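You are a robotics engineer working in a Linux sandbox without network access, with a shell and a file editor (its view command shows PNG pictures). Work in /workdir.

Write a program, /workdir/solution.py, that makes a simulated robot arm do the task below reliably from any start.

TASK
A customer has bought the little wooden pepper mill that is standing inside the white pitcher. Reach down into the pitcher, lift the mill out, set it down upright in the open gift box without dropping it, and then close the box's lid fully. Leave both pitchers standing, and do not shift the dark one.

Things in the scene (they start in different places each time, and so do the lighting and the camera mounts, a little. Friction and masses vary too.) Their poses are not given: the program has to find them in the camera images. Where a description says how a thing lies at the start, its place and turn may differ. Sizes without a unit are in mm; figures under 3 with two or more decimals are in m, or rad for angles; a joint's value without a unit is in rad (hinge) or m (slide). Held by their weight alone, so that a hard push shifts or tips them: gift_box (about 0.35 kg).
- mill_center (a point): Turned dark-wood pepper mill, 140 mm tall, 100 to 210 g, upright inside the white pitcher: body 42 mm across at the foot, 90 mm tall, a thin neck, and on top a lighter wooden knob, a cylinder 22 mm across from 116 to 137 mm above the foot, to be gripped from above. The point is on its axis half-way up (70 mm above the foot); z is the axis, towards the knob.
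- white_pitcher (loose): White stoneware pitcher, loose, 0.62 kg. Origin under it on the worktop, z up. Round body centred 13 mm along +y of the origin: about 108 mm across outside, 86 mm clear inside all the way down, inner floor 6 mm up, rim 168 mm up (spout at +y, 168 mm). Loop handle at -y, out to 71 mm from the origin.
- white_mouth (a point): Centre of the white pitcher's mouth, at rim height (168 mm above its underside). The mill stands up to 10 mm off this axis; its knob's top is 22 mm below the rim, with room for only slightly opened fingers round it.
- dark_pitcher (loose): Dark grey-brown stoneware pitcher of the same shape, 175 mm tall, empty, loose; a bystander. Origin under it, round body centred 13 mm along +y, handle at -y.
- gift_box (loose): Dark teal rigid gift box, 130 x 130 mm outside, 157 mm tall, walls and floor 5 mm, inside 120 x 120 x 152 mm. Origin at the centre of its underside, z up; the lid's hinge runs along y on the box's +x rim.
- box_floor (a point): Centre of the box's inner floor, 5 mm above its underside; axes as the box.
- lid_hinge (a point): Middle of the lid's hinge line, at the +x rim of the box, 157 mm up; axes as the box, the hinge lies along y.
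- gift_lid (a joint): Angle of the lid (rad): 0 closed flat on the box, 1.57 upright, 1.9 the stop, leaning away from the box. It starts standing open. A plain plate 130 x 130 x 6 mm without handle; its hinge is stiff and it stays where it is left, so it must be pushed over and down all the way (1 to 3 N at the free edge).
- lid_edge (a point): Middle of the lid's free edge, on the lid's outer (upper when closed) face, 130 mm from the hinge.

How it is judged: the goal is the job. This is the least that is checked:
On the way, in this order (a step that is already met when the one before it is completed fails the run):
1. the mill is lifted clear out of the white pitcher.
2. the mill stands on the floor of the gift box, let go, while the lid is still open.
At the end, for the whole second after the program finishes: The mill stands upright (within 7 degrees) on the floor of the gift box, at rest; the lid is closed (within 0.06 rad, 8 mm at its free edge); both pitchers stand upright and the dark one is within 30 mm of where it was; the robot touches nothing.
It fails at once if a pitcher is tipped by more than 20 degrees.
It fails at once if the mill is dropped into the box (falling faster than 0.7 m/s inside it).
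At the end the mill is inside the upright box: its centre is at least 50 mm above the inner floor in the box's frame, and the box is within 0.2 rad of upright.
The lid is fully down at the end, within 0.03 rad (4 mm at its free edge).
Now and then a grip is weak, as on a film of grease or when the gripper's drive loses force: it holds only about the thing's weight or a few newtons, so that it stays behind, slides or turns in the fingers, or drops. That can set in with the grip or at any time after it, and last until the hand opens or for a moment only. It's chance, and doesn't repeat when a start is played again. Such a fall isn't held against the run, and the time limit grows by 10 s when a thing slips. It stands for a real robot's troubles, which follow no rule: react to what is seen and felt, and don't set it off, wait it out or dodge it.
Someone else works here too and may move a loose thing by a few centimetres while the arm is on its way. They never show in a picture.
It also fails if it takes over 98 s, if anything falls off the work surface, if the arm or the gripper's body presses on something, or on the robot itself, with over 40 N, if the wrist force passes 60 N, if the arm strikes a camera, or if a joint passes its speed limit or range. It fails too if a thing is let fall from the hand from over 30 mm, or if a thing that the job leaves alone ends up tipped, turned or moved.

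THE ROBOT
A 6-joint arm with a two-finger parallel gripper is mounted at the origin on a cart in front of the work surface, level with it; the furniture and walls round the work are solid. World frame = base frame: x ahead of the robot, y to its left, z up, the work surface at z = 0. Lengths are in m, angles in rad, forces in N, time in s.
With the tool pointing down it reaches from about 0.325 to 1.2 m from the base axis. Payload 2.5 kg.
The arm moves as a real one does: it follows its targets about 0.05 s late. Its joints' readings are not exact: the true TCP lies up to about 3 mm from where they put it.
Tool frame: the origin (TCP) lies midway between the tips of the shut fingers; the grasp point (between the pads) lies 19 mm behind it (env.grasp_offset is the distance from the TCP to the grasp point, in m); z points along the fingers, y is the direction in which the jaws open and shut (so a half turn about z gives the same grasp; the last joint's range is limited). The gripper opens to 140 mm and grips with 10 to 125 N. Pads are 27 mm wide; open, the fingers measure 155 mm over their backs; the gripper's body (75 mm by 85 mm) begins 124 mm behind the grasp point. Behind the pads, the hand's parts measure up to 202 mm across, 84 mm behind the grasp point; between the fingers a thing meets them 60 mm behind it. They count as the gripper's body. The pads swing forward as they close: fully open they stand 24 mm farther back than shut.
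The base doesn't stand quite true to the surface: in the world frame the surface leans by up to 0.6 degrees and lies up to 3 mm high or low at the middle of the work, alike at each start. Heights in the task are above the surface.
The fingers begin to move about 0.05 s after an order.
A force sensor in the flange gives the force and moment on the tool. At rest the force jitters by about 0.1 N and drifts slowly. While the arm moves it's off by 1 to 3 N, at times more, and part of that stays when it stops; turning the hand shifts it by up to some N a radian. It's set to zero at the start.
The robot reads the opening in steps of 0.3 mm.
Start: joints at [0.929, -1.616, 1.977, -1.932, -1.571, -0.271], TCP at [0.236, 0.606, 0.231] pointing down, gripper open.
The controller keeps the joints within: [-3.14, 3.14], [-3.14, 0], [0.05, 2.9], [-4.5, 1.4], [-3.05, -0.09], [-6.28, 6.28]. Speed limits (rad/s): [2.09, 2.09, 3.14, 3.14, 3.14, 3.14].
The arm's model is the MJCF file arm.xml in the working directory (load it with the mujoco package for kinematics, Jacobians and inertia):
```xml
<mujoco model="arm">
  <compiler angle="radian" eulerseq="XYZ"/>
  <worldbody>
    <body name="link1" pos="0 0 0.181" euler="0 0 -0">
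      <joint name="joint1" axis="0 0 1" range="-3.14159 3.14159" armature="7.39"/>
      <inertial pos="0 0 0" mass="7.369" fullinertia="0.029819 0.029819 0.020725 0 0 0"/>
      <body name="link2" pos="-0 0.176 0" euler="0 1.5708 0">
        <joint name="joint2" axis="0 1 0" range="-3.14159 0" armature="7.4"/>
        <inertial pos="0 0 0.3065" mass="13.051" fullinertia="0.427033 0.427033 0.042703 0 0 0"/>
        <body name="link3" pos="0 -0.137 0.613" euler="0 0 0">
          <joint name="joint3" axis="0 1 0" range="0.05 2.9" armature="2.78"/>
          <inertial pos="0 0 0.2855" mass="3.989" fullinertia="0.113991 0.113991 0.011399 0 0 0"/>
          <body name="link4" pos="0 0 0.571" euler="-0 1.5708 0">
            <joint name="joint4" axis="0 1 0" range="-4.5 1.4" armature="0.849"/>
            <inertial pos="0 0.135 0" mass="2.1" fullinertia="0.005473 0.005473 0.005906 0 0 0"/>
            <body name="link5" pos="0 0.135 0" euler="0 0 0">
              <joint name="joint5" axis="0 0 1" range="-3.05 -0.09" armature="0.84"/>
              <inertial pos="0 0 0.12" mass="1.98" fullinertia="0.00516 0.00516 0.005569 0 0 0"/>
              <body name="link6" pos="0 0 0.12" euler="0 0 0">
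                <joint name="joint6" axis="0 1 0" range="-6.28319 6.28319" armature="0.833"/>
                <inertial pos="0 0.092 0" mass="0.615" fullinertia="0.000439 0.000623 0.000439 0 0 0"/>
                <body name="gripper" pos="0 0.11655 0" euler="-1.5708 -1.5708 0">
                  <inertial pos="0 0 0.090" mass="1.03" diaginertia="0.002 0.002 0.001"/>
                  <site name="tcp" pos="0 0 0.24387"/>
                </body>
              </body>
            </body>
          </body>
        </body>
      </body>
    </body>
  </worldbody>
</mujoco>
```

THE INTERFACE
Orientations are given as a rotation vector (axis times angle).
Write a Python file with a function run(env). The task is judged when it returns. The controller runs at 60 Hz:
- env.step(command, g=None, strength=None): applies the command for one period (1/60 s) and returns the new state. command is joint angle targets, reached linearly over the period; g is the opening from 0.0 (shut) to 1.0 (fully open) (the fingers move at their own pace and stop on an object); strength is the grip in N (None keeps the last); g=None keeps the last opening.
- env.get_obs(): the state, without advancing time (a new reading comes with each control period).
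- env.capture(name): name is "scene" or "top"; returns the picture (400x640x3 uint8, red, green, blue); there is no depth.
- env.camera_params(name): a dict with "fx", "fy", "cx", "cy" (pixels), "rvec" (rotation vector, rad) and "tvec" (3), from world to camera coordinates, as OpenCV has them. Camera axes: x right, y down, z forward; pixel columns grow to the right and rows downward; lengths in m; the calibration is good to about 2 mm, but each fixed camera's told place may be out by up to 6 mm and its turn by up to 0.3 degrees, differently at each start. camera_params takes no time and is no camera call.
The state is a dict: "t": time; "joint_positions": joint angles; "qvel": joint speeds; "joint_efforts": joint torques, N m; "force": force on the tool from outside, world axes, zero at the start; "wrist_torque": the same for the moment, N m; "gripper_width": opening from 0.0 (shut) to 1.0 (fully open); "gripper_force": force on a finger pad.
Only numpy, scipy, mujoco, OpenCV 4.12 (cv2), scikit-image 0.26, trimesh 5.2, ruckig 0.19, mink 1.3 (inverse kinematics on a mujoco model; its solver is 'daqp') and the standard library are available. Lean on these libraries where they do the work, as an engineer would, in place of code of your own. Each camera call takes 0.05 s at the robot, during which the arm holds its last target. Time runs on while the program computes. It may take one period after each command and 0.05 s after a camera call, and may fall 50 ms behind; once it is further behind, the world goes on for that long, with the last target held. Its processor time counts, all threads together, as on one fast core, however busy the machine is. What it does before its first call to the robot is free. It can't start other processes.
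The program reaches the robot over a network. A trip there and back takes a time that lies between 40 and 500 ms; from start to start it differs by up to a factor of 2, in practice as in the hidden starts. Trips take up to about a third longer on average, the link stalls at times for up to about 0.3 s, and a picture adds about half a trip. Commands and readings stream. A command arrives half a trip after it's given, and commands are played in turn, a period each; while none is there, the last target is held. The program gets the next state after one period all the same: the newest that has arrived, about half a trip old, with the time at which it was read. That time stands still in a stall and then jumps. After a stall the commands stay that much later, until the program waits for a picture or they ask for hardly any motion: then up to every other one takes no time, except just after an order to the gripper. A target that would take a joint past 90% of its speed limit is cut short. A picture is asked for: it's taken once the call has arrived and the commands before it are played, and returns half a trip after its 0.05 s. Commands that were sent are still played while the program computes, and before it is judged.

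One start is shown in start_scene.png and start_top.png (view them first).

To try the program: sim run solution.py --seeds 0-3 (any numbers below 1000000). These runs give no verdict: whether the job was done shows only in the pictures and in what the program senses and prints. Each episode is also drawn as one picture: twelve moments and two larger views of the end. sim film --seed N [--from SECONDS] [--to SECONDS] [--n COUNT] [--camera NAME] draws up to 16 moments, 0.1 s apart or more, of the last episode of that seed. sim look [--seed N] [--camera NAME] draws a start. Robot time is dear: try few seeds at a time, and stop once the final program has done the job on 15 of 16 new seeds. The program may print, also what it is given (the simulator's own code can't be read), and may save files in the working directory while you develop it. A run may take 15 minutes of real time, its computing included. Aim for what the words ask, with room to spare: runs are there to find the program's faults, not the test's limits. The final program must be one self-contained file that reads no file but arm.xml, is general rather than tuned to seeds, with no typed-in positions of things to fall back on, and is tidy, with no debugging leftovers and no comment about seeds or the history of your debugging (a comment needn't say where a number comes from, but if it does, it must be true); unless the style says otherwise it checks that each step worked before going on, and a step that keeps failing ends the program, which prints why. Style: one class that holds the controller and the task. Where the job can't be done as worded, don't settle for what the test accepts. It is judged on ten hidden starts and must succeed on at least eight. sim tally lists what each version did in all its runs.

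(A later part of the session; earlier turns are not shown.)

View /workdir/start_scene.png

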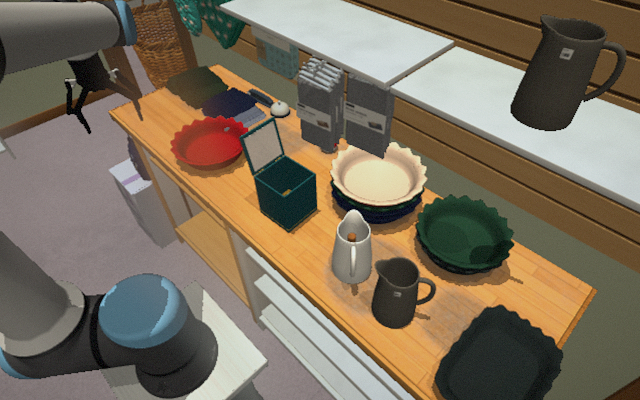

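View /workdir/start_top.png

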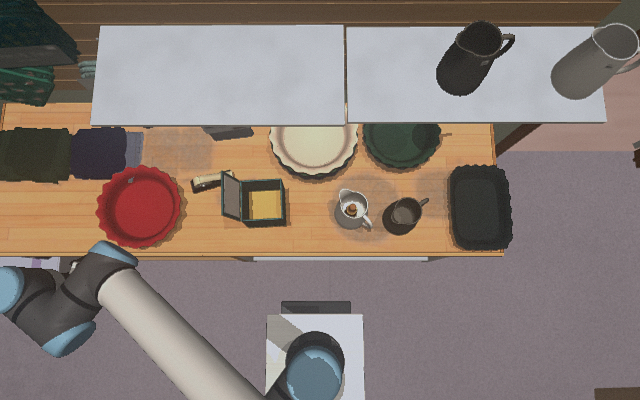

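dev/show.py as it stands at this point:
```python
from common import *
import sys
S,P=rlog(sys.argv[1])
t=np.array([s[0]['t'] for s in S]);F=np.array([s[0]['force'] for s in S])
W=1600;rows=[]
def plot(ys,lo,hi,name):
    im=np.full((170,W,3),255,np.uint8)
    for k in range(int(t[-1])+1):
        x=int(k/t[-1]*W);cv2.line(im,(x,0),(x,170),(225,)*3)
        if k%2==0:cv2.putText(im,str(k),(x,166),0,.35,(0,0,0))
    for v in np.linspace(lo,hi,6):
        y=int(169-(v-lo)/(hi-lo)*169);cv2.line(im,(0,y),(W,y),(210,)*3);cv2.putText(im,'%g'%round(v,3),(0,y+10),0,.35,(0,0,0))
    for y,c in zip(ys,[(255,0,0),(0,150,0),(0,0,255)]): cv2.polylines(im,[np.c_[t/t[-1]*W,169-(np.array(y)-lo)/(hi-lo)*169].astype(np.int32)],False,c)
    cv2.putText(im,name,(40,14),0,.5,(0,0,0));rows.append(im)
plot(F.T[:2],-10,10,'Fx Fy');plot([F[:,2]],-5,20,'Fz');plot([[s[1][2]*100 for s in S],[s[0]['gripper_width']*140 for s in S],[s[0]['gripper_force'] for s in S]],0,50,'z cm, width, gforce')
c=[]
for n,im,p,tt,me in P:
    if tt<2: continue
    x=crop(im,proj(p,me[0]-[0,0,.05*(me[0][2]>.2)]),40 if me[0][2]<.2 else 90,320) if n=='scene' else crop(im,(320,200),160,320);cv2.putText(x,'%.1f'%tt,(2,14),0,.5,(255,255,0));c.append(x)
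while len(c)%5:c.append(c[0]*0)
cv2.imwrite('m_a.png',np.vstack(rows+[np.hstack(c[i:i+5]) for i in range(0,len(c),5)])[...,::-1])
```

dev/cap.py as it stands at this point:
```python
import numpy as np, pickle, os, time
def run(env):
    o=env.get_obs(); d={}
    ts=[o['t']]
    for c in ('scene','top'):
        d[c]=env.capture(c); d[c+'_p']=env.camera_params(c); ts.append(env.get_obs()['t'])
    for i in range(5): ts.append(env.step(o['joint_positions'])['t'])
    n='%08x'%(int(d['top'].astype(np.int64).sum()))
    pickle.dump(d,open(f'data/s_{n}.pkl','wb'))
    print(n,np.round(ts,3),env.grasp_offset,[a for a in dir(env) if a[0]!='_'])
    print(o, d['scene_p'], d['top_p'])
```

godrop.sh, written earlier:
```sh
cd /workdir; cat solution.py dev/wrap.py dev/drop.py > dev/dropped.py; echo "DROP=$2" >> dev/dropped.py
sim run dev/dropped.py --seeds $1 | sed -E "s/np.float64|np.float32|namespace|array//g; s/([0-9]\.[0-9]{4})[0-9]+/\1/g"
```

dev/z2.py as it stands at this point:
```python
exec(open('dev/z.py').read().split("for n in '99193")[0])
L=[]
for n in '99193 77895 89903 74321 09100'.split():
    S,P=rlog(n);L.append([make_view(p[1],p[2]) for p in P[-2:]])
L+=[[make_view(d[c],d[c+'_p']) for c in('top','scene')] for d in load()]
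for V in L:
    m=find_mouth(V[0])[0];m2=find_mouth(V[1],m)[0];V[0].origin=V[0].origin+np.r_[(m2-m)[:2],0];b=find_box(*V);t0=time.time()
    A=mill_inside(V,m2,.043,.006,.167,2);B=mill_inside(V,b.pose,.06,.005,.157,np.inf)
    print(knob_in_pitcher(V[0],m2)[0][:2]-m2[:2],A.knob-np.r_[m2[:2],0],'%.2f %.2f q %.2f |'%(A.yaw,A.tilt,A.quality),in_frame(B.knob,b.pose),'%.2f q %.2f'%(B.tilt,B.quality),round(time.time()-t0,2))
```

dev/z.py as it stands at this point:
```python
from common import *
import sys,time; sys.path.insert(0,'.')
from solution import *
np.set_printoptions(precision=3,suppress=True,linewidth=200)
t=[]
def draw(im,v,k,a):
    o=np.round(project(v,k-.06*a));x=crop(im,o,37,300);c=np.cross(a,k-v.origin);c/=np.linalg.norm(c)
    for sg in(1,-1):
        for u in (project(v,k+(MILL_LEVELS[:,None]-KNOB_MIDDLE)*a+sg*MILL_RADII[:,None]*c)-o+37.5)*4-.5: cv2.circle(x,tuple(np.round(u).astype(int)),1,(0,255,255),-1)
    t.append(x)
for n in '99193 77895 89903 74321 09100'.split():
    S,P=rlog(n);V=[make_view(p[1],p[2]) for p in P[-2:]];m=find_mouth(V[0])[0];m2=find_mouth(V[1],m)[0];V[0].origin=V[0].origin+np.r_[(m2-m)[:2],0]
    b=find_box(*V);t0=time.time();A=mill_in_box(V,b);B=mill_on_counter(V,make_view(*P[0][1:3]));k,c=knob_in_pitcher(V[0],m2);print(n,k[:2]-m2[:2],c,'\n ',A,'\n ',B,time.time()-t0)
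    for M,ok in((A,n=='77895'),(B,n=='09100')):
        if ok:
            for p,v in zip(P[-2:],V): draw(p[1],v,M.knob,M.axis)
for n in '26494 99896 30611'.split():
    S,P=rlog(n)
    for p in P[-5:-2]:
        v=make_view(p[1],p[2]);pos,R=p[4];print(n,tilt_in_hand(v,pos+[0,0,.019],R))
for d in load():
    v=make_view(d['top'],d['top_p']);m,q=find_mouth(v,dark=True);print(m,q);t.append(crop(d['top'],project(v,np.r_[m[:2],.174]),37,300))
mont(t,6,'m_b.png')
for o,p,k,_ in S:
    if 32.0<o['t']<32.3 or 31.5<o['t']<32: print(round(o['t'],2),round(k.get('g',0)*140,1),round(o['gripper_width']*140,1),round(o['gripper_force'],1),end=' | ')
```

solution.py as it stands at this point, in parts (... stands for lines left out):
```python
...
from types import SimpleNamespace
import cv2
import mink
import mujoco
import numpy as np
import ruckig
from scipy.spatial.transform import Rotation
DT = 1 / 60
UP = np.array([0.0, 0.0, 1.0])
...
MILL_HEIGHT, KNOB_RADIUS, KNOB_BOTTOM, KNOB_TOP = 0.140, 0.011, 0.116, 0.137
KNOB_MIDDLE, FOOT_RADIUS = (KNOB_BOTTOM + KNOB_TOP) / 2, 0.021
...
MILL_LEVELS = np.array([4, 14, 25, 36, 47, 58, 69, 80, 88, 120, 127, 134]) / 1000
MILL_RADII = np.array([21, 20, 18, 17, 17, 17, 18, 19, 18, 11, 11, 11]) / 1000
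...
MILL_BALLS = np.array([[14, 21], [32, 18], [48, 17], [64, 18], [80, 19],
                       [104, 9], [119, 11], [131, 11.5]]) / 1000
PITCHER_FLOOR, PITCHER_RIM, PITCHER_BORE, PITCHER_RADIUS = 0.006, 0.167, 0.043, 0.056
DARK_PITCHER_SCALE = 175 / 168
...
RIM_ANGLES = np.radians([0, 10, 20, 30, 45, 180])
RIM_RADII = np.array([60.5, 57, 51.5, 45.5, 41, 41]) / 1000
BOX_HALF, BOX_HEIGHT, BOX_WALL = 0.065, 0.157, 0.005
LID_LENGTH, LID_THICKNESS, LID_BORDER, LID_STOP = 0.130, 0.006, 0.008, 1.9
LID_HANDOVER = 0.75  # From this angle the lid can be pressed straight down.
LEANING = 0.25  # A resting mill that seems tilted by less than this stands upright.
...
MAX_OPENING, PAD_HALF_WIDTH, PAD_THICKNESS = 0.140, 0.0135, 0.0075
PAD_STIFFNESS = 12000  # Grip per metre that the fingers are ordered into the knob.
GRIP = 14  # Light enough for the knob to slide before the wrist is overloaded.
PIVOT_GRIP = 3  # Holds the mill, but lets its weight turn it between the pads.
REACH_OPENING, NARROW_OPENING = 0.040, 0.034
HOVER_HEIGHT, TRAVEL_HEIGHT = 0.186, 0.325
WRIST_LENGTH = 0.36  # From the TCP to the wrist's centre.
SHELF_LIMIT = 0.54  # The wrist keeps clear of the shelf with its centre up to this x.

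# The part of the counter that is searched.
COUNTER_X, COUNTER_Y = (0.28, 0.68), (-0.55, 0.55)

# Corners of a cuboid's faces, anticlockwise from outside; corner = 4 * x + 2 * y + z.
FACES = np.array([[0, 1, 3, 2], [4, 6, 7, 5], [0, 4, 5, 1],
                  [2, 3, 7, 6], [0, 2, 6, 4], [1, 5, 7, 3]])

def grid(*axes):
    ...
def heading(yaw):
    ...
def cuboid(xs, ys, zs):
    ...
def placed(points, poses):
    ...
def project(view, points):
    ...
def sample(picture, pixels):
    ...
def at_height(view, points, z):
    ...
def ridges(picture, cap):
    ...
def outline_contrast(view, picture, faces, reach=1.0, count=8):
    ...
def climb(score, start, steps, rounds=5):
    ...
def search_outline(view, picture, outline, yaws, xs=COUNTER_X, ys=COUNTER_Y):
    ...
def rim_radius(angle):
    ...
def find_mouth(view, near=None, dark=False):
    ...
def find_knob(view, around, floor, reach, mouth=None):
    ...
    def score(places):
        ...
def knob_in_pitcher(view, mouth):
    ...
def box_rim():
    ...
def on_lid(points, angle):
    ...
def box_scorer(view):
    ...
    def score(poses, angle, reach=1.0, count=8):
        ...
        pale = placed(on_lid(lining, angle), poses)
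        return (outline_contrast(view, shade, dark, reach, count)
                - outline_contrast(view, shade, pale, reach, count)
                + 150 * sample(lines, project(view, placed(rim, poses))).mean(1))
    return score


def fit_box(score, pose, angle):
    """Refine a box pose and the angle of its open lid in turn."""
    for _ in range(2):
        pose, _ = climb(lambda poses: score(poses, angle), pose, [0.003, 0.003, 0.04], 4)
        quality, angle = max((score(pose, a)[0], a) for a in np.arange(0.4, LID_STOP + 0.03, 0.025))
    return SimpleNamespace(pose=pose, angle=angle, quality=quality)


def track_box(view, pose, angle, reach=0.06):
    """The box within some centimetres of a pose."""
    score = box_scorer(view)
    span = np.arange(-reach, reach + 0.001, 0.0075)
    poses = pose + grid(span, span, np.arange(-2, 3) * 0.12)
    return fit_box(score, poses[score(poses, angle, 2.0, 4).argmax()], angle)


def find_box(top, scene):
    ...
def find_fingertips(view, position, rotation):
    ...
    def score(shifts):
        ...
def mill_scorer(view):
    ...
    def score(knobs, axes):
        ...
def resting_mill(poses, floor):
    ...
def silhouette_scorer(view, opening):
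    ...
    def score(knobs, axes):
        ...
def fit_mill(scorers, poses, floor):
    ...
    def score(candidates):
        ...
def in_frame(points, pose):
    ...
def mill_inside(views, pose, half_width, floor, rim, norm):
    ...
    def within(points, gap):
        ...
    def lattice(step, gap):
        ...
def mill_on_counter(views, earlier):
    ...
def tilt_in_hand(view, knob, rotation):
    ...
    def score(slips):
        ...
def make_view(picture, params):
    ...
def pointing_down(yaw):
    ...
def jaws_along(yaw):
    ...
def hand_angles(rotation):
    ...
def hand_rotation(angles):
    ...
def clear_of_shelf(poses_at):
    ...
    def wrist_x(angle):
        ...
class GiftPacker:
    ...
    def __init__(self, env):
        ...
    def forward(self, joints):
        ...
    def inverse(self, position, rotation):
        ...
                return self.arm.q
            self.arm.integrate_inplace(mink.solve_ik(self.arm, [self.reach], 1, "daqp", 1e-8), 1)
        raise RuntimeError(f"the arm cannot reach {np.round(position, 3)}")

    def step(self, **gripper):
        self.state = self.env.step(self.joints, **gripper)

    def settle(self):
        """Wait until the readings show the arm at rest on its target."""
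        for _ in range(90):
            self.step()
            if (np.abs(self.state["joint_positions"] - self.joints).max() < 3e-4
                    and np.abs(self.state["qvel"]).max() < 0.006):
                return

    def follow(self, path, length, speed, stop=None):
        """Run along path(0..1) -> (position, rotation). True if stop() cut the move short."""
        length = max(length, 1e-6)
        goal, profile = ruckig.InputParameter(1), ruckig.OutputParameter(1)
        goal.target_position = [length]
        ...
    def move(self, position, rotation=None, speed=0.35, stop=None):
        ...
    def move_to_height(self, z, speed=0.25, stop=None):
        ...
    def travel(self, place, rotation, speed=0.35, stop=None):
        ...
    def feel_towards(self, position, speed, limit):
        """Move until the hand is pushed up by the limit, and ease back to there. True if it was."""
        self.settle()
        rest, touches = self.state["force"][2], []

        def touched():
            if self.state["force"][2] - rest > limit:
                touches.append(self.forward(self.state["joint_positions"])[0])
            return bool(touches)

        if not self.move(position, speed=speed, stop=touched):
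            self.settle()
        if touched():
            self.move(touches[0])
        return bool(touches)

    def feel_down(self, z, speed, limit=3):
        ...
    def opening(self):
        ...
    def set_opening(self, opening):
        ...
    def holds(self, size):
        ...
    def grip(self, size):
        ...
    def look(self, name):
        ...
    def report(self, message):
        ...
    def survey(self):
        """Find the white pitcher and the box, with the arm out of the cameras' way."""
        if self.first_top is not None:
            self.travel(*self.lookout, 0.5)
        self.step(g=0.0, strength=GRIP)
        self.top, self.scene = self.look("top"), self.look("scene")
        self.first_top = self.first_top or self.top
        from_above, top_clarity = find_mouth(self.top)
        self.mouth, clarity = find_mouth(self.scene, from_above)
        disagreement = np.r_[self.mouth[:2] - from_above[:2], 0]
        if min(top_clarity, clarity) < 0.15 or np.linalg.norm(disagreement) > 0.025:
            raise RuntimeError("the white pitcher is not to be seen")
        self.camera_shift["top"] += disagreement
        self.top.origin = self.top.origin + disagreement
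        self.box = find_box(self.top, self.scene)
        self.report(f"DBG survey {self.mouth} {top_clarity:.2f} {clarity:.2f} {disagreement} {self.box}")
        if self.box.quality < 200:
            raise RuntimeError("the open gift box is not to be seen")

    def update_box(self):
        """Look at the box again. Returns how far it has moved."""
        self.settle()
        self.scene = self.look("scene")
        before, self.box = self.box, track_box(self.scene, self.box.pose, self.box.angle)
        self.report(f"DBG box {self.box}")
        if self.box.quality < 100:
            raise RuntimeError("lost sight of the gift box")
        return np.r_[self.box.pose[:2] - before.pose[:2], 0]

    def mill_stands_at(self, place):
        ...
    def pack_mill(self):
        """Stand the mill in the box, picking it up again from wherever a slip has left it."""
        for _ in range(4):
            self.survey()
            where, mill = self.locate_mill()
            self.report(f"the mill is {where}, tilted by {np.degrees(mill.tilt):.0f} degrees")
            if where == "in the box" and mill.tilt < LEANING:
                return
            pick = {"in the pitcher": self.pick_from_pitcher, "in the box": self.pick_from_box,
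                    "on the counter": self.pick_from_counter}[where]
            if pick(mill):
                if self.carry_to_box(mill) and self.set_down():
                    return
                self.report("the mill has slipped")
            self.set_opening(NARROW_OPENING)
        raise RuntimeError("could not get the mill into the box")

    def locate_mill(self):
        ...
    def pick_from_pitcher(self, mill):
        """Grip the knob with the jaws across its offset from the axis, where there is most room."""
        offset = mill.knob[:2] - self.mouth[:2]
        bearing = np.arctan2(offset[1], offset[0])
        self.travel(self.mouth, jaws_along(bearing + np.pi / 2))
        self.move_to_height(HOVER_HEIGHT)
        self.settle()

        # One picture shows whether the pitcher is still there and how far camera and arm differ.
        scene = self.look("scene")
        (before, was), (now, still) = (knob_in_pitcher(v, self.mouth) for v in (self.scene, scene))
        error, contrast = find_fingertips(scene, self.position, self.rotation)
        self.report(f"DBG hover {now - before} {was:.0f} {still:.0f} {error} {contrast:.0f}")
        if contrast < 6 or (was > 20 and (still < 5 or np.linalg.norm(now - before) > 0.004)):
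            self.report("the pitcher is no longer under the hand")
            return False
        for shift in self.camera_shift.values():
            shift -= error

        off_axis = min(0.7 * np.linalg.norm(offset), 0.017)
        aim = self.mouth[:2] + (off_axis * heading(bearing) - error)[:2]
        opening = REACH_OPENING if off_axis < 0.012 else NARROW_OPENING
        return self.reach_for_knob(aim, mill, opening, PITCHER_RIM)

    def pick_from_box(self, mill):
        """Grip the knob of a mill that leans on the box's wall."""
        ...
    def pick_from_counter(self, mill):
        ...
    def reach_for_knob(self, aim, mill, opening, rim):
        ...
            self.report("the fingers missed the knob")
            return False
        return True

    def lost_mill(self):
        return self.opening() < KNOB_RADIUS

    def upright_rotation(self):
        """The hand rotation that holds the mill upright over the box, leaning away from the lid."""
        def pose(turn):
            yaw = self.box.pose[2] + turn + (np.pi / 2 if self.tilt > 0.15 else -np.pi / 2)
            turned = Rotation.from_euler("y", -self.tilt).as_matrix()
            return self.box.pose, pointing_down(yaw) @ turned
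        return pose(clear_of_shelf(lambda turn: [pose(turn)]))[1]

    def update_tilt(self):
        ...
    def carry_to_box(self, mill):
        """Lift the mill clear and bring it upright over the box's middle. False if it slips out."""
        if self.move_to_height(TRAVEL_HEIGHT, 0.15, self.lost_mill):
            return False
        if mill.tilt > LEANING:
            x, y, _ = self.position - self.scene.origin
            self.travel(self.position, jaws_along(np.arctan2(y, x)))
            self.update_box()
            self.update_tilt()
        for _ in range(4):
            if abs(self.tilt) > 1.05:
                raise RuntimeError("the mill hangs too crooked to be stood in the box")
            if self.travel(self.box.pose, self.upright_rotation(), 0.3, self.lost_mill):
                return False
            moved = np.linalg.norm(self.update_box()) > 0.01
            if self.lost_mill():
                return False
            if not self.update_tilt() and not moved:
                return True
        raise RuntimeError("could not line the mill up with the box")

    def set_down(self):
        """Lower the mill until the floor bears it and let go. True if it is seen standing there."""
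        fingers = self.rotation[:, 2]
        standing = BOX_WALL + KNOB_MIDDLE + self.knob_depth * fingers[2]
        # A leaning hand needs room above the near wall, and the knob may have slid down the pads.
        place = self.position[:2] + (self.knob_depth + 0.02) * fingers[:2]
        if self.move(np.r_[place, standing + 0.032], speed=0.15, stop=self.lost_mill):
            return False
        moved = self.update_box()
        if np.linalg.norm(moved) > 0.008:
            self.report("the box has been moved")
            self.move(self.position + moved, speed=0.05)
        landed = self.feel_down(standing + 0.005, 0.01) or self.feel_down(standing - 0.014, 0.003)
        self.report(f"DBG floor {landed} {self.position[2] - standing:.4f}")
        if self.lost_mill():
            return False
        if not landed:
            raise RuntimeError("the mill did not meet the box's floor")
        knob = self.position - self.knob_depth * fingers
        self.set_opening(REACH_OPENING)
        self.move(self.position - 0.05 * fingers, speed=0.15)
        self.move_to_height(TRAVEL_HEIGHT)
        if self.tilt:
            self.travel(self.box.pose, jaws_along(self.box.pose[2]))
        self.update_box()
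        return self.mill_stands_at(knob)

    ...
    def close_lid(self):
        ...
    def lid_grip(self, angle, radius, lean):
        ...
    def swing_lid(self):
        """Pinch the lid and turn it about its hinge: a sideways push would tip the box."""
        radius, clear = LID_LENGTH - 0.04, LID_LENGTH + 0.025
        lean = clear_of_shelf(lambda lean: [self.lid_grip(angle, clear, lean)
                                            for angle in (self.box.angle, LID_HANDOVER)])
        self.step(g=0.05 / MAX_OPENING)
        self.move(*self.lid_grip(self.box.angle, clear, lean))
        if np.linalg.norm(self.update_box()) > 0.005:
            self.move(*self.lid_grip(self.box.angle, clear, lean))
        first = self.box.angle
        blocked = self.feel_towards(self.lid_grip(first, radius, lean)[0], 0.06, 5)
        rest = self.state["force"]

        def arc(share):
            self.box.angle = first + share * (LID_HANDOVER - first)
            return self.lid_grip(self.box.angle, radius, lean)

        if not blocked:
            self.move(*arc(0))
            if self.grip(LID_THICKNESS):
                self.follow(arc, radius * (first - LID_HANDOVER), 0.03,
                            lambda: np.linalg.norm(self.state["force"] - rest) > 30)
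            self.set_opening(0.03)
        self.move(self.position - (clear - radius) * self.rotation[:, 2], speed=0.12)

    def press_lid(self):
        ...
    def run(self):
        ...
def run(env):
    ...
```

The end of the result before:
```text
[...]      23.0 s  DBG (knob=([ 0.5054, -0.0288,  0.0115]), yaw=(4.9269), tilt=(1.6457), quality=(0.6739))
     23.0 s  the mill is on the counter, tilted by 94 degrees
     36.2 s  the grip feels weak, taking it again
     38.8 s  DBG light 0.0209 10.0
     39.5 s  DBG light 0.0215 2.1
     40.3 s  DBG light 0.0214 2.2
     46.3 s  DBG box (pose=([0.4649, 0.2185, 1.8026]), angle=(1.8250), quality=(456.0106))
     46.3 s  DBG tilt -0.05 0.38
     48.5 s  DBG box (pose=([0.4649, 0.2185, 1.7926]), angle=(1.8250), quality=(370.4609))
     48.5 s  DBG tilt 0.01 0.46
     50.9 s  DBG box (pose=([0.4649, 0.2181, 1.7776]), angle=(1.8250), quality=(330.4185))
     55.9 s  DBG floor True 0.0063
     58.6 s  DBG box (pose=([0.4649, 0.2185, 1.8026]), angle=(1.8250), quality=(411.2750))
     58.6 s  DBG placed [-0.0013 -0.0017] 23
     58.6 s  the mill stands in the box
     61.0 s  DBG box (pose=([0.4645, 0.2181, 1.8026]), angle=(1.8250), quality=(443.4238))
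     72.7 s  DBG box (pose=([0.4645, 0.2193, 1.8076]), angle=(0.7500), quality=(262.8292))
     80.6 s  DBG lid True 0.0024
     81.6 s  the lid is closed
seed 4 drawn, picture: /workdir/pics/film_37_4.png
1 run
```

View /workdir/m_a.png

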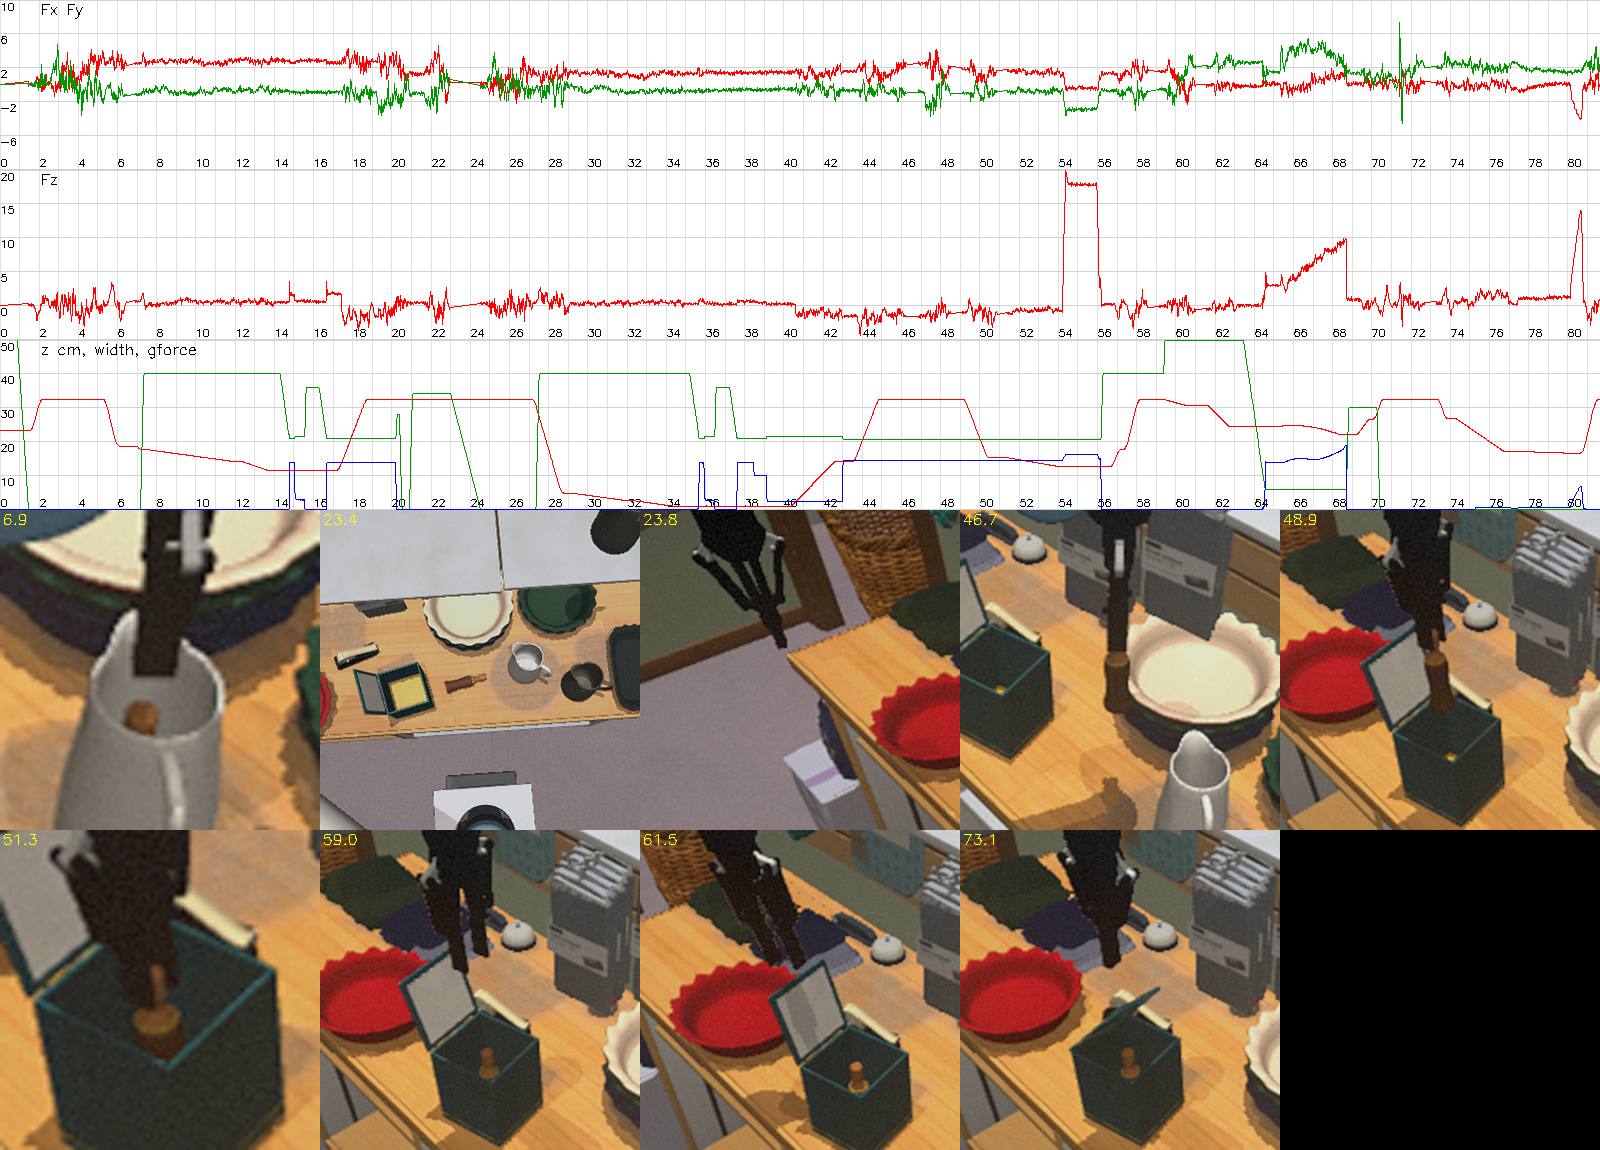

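```bash
cd /workdir; python - <<'E'
s=open('solution.py').read()
s=s.replace('''    def settle(self):
        """Wait until the readings show the arm at rest on its target."""
        for _ in range(90):
            self.step()
            if (np.abs(self.state["joint_positions"] - self.joints).max() < 3e-4
                    and np.abs(self.state["qvel"]).max() < 0.006):
                return
''','''    def settle(self, stop=None):
        """Wait until the readings show the arm at rest on its target, or until stop()."""
        for _ in range(90):
            self.step()
            at_rest = (np.abs(self.state["joint_positions"] - self.joints).max() < 3e-4
                       and np.abs(self.state["qvel"]).max() < 0.006)
            if at_rest or (stop and stop()):
                return
''').replace('''stop=touched):
            self.settle()''','''stop=touched):
            self.settle(touched)''')
s=s.replace('''        if not landed:
            raise RuntimeError("the mill did not meet the box's floor")
''','''        if not landed:
            self.report("the floor was not felt, so the knob has slid up between the pads")
''')
open('solution.py','w').write(s)
E
sh dev/godrop.sh 4 "{'09100':.60};PIVOT_GRIP=8"; python dev/show.py 09100
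```

View /workdir/m_a.png

```text
seed 4: ran (81.37 s, 2.1 s of it while the program computed)
  peaks (forces smoothed over 0.04 s; joint_speed as a share of its limit): {'wrist_N': 14.55, 'joint_speed': 0.53}
  printed:
    LOG 09100
      0.0 s  DBG survey [ 0.5301 -0.1704  0.8904] 0.47 0.59 [ 0.0039 -0.0007  0.    ] (pose=([0.4625, 0.2228, 1.8176]), angle=(1.8000), quality=(443.8153))
      0.0 s  DBG (knob=([ 0.5247, -0.165 ,  0.1335]), yaw=(0.0), tilt=(0.06), quality=(0.7222))
      0.0 s  the mill is in the pitcher, tilted by 3 degrees
      6.6 s  DBG hover [-0.0003 -0.0005  0.    ] 43 22 [-0.002   0.0042  0.    ] 20
    DROP 18.1417 [0.4883 0.0683 0.325 ]
     18.8 s  the mill has slipped
     21.2 s  DBG survey [ 0.5321 -0.1747  0.8904] 0.40 0.59 [0. 0. 0.] (pose=([0.4645, 0.2193, 1.8176]), angle=(1.8000), quality=(446.1592))
     21.2 s  DBG (knob=([ 0.5246, -0.1501,  0.1329]), yaw=(1.1562), tilt=(0.3100), quality=(0.0))
     21.2 s  DBG (knob=([ 0.5054, -0.0288,  0.0134]), yaw=(4.9269), tilt=(1.6307), quality=(0.6663))
     21.2 s  the mill is on the counter, tilted by 93 degrees
     35.1 s  DBG light 0.0209 10.2
     35.8 s  DBG light 0.0211 7.8
     36.5 s  DBG light 0.0211 7.8
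     42.5 s  DBG box (pose=([0.4645, 0.2189, 1.8126]), angle=(1.8000), quality=(447.5407))
     42.5 s  DBG tilt 0.68 0.46
     47.0 s  DBG box (pose=([0.4649, 0.2193, 1.8176]), angle=(1.8000), quality=(386.3465))
     47.0 s  DBG tilt 0.64 0.41
     49.3 s  DBG box (pose=([0.4645, 0.2181, 1.7776]), angle=(1.8500), quality=(226.0666))
     52.9 s  DBG floor True 0.0060
     57.3 s  DBG box (pose=([0.4653, 0.2181, 1.7976]), angle=(1.8500), quality=(415.5364))
     57.3 s  DBG placed [-0.0013  0.0043] 27
     57.3 s  the mill stands in the box
     59.1 s  DBG box (pose=([0.4649, 0.2181, 1.7926]), angle=(1.8500), quality=(445.3772))
     70.9 s  DBG box (pose=([0.4634, 0.2181, 1.7826]), angle=(0.7500), quality=(261.2554))
     78.8 s  DBG lid True 0.0024
     79.8 s  the lid is closed
seed 4 drawn, picture: /workdir/pics/film_38_4.png
1 run
```

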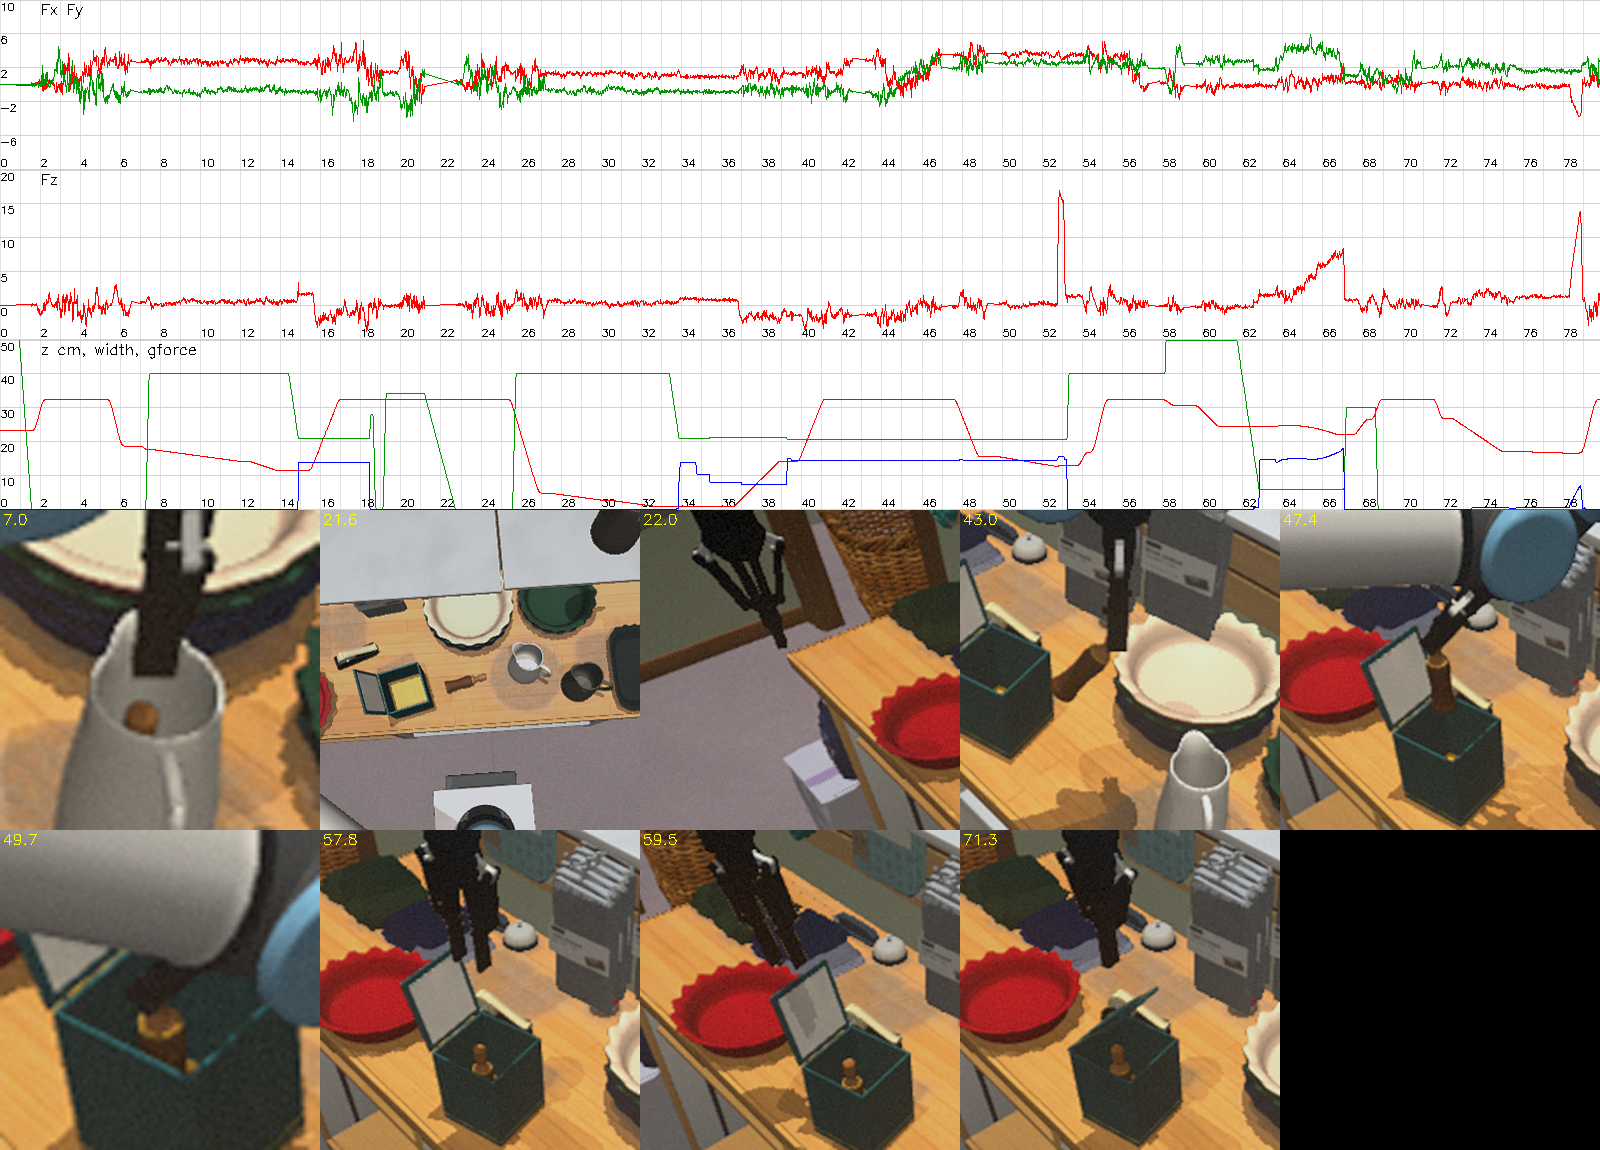

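```bash
cd /workdir; python - <<'E'
s=open('solution.py').read()
a=s.index("def fit_box");b=s.index("def track_box")
s=s[:a]+'''def fit_box(score, pose, angle):
    """Refine a box pose and its open lid's angle; an unexpected angle needs clear evidence."""
    angles = np.arange(0.4, LID_STOP + 0.03, 0.025)
    doubt = 30 * (np.abs(angles - angle) > 0.14)
    for _ in range(2):
        pose, quality = climb(lambda poses: score(poses, angle), pose, [0.003, 0.003, 0.04], 4)
        angle = angles[np.argmax([score(pose, a)[0] for a in angles] - doubt)]
    return SimpleNamespace(pose=pose, angle=angle, quality=quality)


'''+s[b:]
s=s.replace('self.report("the mill has slipped")','self.report("the mill has slipped, or is not seen standing")')
open('dev/solution_dbg.py','w').write(s)
s=''.join(l for l in s.splitlines(True) if 'DBG' not in l)
open('solution.py','w').write(s)
E
sim run dev/cap.py --seeds 20-43 >/dev/null; cat > dev/z2.py <<'E'
exec(open('dev/z.py').read().split("for n in '99193")[0])
for n in '26494 99896 30611'.split():
    S,P=rlog(n);b=find_box(*[make_view(p[1],p[2]) for p in P[:2]]);v=make_view(*P[-2][1:3]);print(track_box(v,b.pose,.75), track_box(make_view(*P[-3][1:3]),b.pose,.75).angle)
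for d in load()[12:]:
    V=[make_view(d[c],d[c+'_p']) for c in('top','scene')]
    m,q=find_mouth(V[0]);m2,q2=find_mouth(V[1],m);V[0].origin=V[0].origin+np.r_[(m2-m)[:2],0];b=find_box(*V)
    A=mill_inside(V,m2,.043,.006,.167,2);k,c=knob_in_pitcher(V[1],m2)
    print(m2,m2-m,'%.2f %.2f'%(q,q2),A.knob[:2]-m2[:2],(k-A.knob)[:2],'%.0f t %.2f q %.2f |'%(c,A.tilt,A.quality),b.pose,'%.2f %.0f'%(b.angle,b.quality))
E
OMP_NUM_THREADS=1 python dev/z2.py
```

```text
namespace(pose=array([0.436, 0.281, 1.514]), angle=np.float64(0.7500000000000003), quality=np.float64(327.50260118959284)) 1.725000000000001
namespace(pose=array([0.441, 0.19 , 1.354]), angle=np.float64(0.7500000000000003), quality=np.float64(270.2450218731093)) 1.6500000000000012
namespace(pose=array([0.505, 0.27 , 1.446]), angle=np.float64(0.7500000000000003), quality=np.float64(279.7095460877458)) 1.725000000000001
[ 0.497 -0.365  0.347] [0.002 0.002 0.06 ] 0.42 0.32 [0.003 0.003] [-0.001 -0.001] 40 t 0.01 q 0.78 | [0.475 0.168 1.7  ] 1.68 327
[ 0.477 -0.195  5.695] [ 0.    -0.001  0.08 ] 0.51 0.67 [-0.005  0.003] [-0.    -0.002] 47 t 0.06 q 0.74 | [0.432 0.28  1.401] 1.65 458
[0.488 0.007 4.219] [-0.001  0.005  0.18 ] 0.47 0.44 [-0. -0.] [0.001 0.001] 30 t 0.06 q 0.80 | [0.479 0.218 1.581] 1.75 421
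[ 0.425 -0.196  1.923] [-0.006  0.003 -0.102] 0.49 0.58 [0.001 0.004] [-0.001 -0.002] 41 t 0.01 q 0.77 | [0.505 0.143 1.554] 1.70 277
[ 0.505 -0.01   4.969] [-0.     0.001  0.045] 0.43 0.55 [ 0.005 -0.   ] [-0.  0.] 38 t 0.06 q 0.74 | [0.489 0.237 1.606] 1.78 496
[ 0.516 -0.366  5.171] [-0.    -0.008  0.08 ] 0.54 0.67 [-0.003 -0.004] [-0. -0.] 48 t 0.06 q 0.75 | [0.468 0.254 1.344] 1.63 484
[ 0.511 -0.265  0.489] [-0.006  0.005  0.04 ] 0.48 0.57 [-0.002  0.003] [-0.    -0.001] 46 t 0.07 q 0.79 | [0.478 0.263 1.688] 1.65 456
[ 0.479 -0.111  1.409] [-0.    -0.006 -0.057] 0.54 0.43 [ 0. -0.] [-0.    -0.001] 34 t 0.07 q 0.73 | [0.495 0.153 1.623] 1.78 473
[ 0.487 -0.007  5.926] [-0.003 -0.005  0.102] 0.50 0.55 [-0.006 -0.002] [0.003 0.   ] 33 t 0.09 q 0.74 | [0.495 0.146 1.396] 1.73 395
[ 0.479 -0.068  6.021] [ 0.01  -0.007  0.085] 0.42 0.49 [0.006 0.002] [-0.001 -0.002] 39 t 0.01 q 0.80 | [0.495 0.178 1.73 ] 1.70 473
[ 0.434 -0.139  0.927] [0.009 0.003 0.   ] 0.49 0.42 [-0.    -0.003] [-0.001 -0.001] 42 t 0.00 q 0.79 | [0.499 0.074 1.623] 1.75 440
[ 0.492 -0.33   2.513] [-0.008 -0.001 -0.1  ] 0.51 0.60 [-0.003 -0.001] [-0. -0.] 40 t 0.07 q 0.78 | [0.479 0.212 1.454] 1.68 427
[ 0.46  -0.225  4.406] [-0.005 -0.011  0.02 ] 0.46 0.61 [0.001 0.002] [-0. -0.] 48 t 0.03 q 0.74 | [0.429 0.115 1.546] 1.73 382
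[ 0.471 -0.285  2.553] [-0.001 -0.006 -0.135] 0.53 0.42 [0.003 0.   ] [-0.    -0.001] 37 t 0.09 q 0.80 | [0.525 0.171 1.725] 1.68 262
[ 0.455 -0.343  6.071] [ 0.    -0.008  0.035] 0.43 0.57 [-0.009  0.002] [ 0.    -0.001] 46 t 0.09 q 0.76 | [0.475 0.121 1.324] 1.75 516
[ 0.45  -0.115  2.965] [ 0.003  0.007 -0.092] 0.48 0.55 [-0.007  0.008] [ 0.001 -0.   ] 47 t 0.07 q 0.80 | [0.455 0.202 1.77 ] 1.65 386
[ 0.436 -0.265  0.212] [-0.003 -0.004  0.05 ] 0.46 0.62 [0.004 0.007] [-0.    -0.001] 36 t 0.03 q 0.76 | [0.542 0.199 1.464] 1.75 407
[ 0.496 -0.199  5.69 ] [-0.007 -0.01   0.097] 0.51 0.65 [-0.003  0.004] [-0. -0.] 49 t 0.09 q 0.77 | [0.48  0.163 1.509] 1.70 487
[ 0.509 -0.141  1.973] [ 0.007  0.006 -0.117] 0.50 0.58 [-0.002 -0.004] [0. 0.] 43 t 0.07 q 0.78 | [0.499 0.252 1.411] 1.70 475
[ 0.547 -0.23   1.501] [ 0.005  0.    -0.04 ] 0.51 0.56 [-0.003 -0.002] [-0.001 -0.001] 39 t 0.04 q 0.73 | [0.435 0.205 1.606] 1.80 416
[ 0.498 -0.104  3.187] [ 0.007 -0.002 -0.05 ] 0.46 0.53 [-0.005  0.001] [0.001 0.   ] 38 t 0.06 q 0.82 | [0.537 0.187 1.775] 1.68 298
[ 0.475 -0.215  5.78 ] [0.    0.001 0.075] 0.48 0.64 [-0.003  0.003] [ 0.001 -0.001] 40 t 0.09 q 0.76 | [0.516 0.214 1.591] 1.68 345
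[ 0.493 -0.009  5.483] [0.005 0.006 0.127] 0.50 0.47 [0.007 0.005] [-0.002 -0.001] 33 t 0.07 q 0.81 | [0.454 0.261 1.474] 1.83 413
[ 0.495 -0.307  0.579] [0.014 0.012 0.045] 0.48 0.61 [-0.002 -0.005] [-0.001 -0.001] 47 t 0.07 q 0.78 | [0.479 0.052 1.411] 1.80 510
```

```bash
cd /workdir; python - <<'E'
s=open('dev/solution_dbg.py').read()
def rep(a,b):
    global s
    assert a in s,a
    s=s.replace(a,b)
rep("self.box.quality < 200","self.box.quality < 150")
rep("disagreement) > 0.025","disagreement) > 0.03")
rep("up to this x.\n","up to this x.\nKNUCKLE_LIMIT = 0.525  # The same for the hand's axis when the jaws open towards the shelf.\n")
rep('''        self.travel(self.mouth, jaws_along(bearing + np.pi / 2))
''','''        off_axis = min(0.7 * np.linalg.norm(offset), 0.017)
        along_shelf = self.mouth[0] > KNUCKLE_LIMIT and off_axis < 0.009
        self.travel(self.mouth, jaws_along(np.pi / 2 if along_shelf else bearing + np.pi / 2))
''')
rep('''        off_axis = min(0.7 * np.linalg.norm(offset), 0.017)
        aim''','''        aim''')
rep('''    def upright_rotation(self):''','''    def spot_in_box(self):
        """Where the mill is to stand: the box's middle, or short of it close to the shelf."""
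        x, y, _ = self.box.pose
        return np.array([np.clip(KNUCKLE_LIMIT, x - 0.022, x), y, 0])

    def upright_rotation(self):''')
rep("return self.box.pose, pointing_down(yaw) @ turned","return self.spot_in_box(), pointing_down(yaw) @ turned")
rep("self.travel(self.box.pose, self.upright_rotation()","self.travel(self.spot_in_box(), self.upright_rotation()")
rep("bring it upright over the box's middle.","bring it upright over the box.")
rep('''        moved = self.update_box()
        if np.linalg.norm(moved) > 0.008:
            self.report("the box has been moved")
            self.move(self.position + moved, speed=0.05)''','''        spot = self.spot_in_box()
        if self.update_box() > 0.008:
            self.report("the box has been moved")
            self.move(self.position + self.spot_in_box() - spot, speed=0.05)''')
rep("return np.r_[self.box.pose[:2] - before.pose[:2], 0]","return np.linalg.norm(self.box.pose[:2] - before.pose[:2])")
rep("np.linalg.norm(self.update_box())","self.update_box()")
open('dev/solution_dbg.py','w').write(s)
open('solution.py','w').write(''.join(l for l in s.splitlines(True) if 'DBG' not in l))
E
cat > dev/kin.py <<'E'
import sys; sys.path.insert(0,'.')
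from solution import *
np.set_printoptions(precision=2,suppress=True,linewidth=200)
m=mujoco.MjModel.from_xml_path('arm.xml');d=mujoco.MjData(m)
class Env:
    grasp_offset=.0188
    def __init__(s): s.q=np.array([0.929, -1.616, 1.977, -1.932, -1.571, -0.271]);s.t=0;s.Q=[];s.X=[];s.g=1
    def get_obs(s): return dict(t=s.t,joint_positions=s.q,qvel=0*s.q,force=np.zeros(3),gripper_width=max(s.g,6/140),gripper_force=14)
    def step(s,q,g=None,**k):
        s.q=q;s.t+=1/60;s.Q.append(q);d.qpos=q;mujoco.mj_kinematics(m,d);s.X.append(d.xpos[4:7].copy());s.g=s.g if g is None else g;return s.get_obs()
for p in grid([.41,.565],[.03,.3],[1.3,1.85]):
    e=Env();a=GiftPacker(e);a.box=SimpleNamespace(pose=p,angle=1.85);a.update_box=lambda:0
    a.travel(a.spot_in_box(),a.upright_rotation());n=len(e.Q);a.swing_lid();a.travel(p,jaws_along(p[2]));Q=np.array(e.Q[n:]);X=np.array(e.X[n:])
    print(p,'x',X[...,0].max(0).round(3),'z',X[...,2].min(0),'r',np.linalg.norm(X[...,:2],axis=-1).min(0),Q.min(0),Q.max(0),np.abs(np.diff(Q,axis=0)).max(0)*60)
E
python dev/kin.py
```

```text
[0.41 0.03 1.3 ] x [0.36 0.35 0.47] z [0.54 0.54 0.47] r [0.23 0.29 0.39] [-1.11 -2.17  2.06 -1.79 -1.83 -1.66] [ 0.12 -1.88  2.37 -1.04 -1.01  0.41] [0.86 0.28 0.27 0.64 0.69 1.88]
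[0.41 0.03 1.85] x [0.34 0.44 0.49] z [0.55 0.55 0.47] r [0.25 0.3  0.4 ] [-0.81 -2.13  1.98 -1.86 -1.85 -2.21] [ 0.16 -1.71  2.31 -1.04 -1.19 -0.13] [0.56 0.44 0.25 0.55 0.47 1.88]
[0.41 0.3  1.3 ] x [0.44 0.37 0.47] z [0.48 0.48 0.47] r [0.17 0.24 0.33] [-0.56 -2.3   1.8  -2.02 -1.76 -1.02] [ 0.57 -1.59  2.55 -1.33 -0.76  0.86] [0.89 0.45 0.37 0.84 0.83 1.7 ]
[0.41 0.3  1.85] x [0.35 0.4  0.49] z [0.52 0.52 0.47] r [0.33 0.37 0.48] [-0.35 -1.98  1.93 -1.87 -1.83 -1.57] [ 0.67 -1.71  2.29 -1.23 -0.9   0.41] [0.69 0.2  0.25 0.61 0.74 1.78]
[0.56 0.03 1.3 ] x [0.42 0.42 0.54] z [0.48 0.48 0.46] r [0.28 0.32 0.43] [-0.97 -2.05  2.01 -2.25 -1.94 -1.57] [ 0.15 -1.74  2.44 -1.47 -0.73  0.35] [0.71 0.31 0.3  0.65 0.84 1.78]
[0.56 0.03 1.85] x [0.39 0.42 0.54] z [0.51 0.51 0.45] r [0.27 0.31 0.41] [-0.85 -2.04  2.01 -2.46 -1.72 -2.12] [ 0.03 -1.7   2.41 -1.25 -0.83 -0.34] [0.62 0.24 0.3  0.66 0.76 1.67]
[0.56 0.3  1.3 ] x [0.49 0.42 0.54] z [0.4  0.4  0.46] r [0.21 0.27 0.37] [-0.36 -2.14  1.77 -2.73 -1.98 -1.08] [ 0.56 -1.48  2.56 -1.76 -0.76  0.78] [0.65 0.45 0.54 0.66 0.9  1.73]
[0.56 0.3  1.85] x [0.45 0.42 0.54] z [0.45 0.45 0.45] r [0.34 0.38 0.48] [-0.41 -1.92  1.9  -2.42 -1.94 -1.63] [ 0.58 -1.68  2.38 -1.7  -0.68  0.19] [0.6  0.29 0.34 0.52 0.84 1.7 ]
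```

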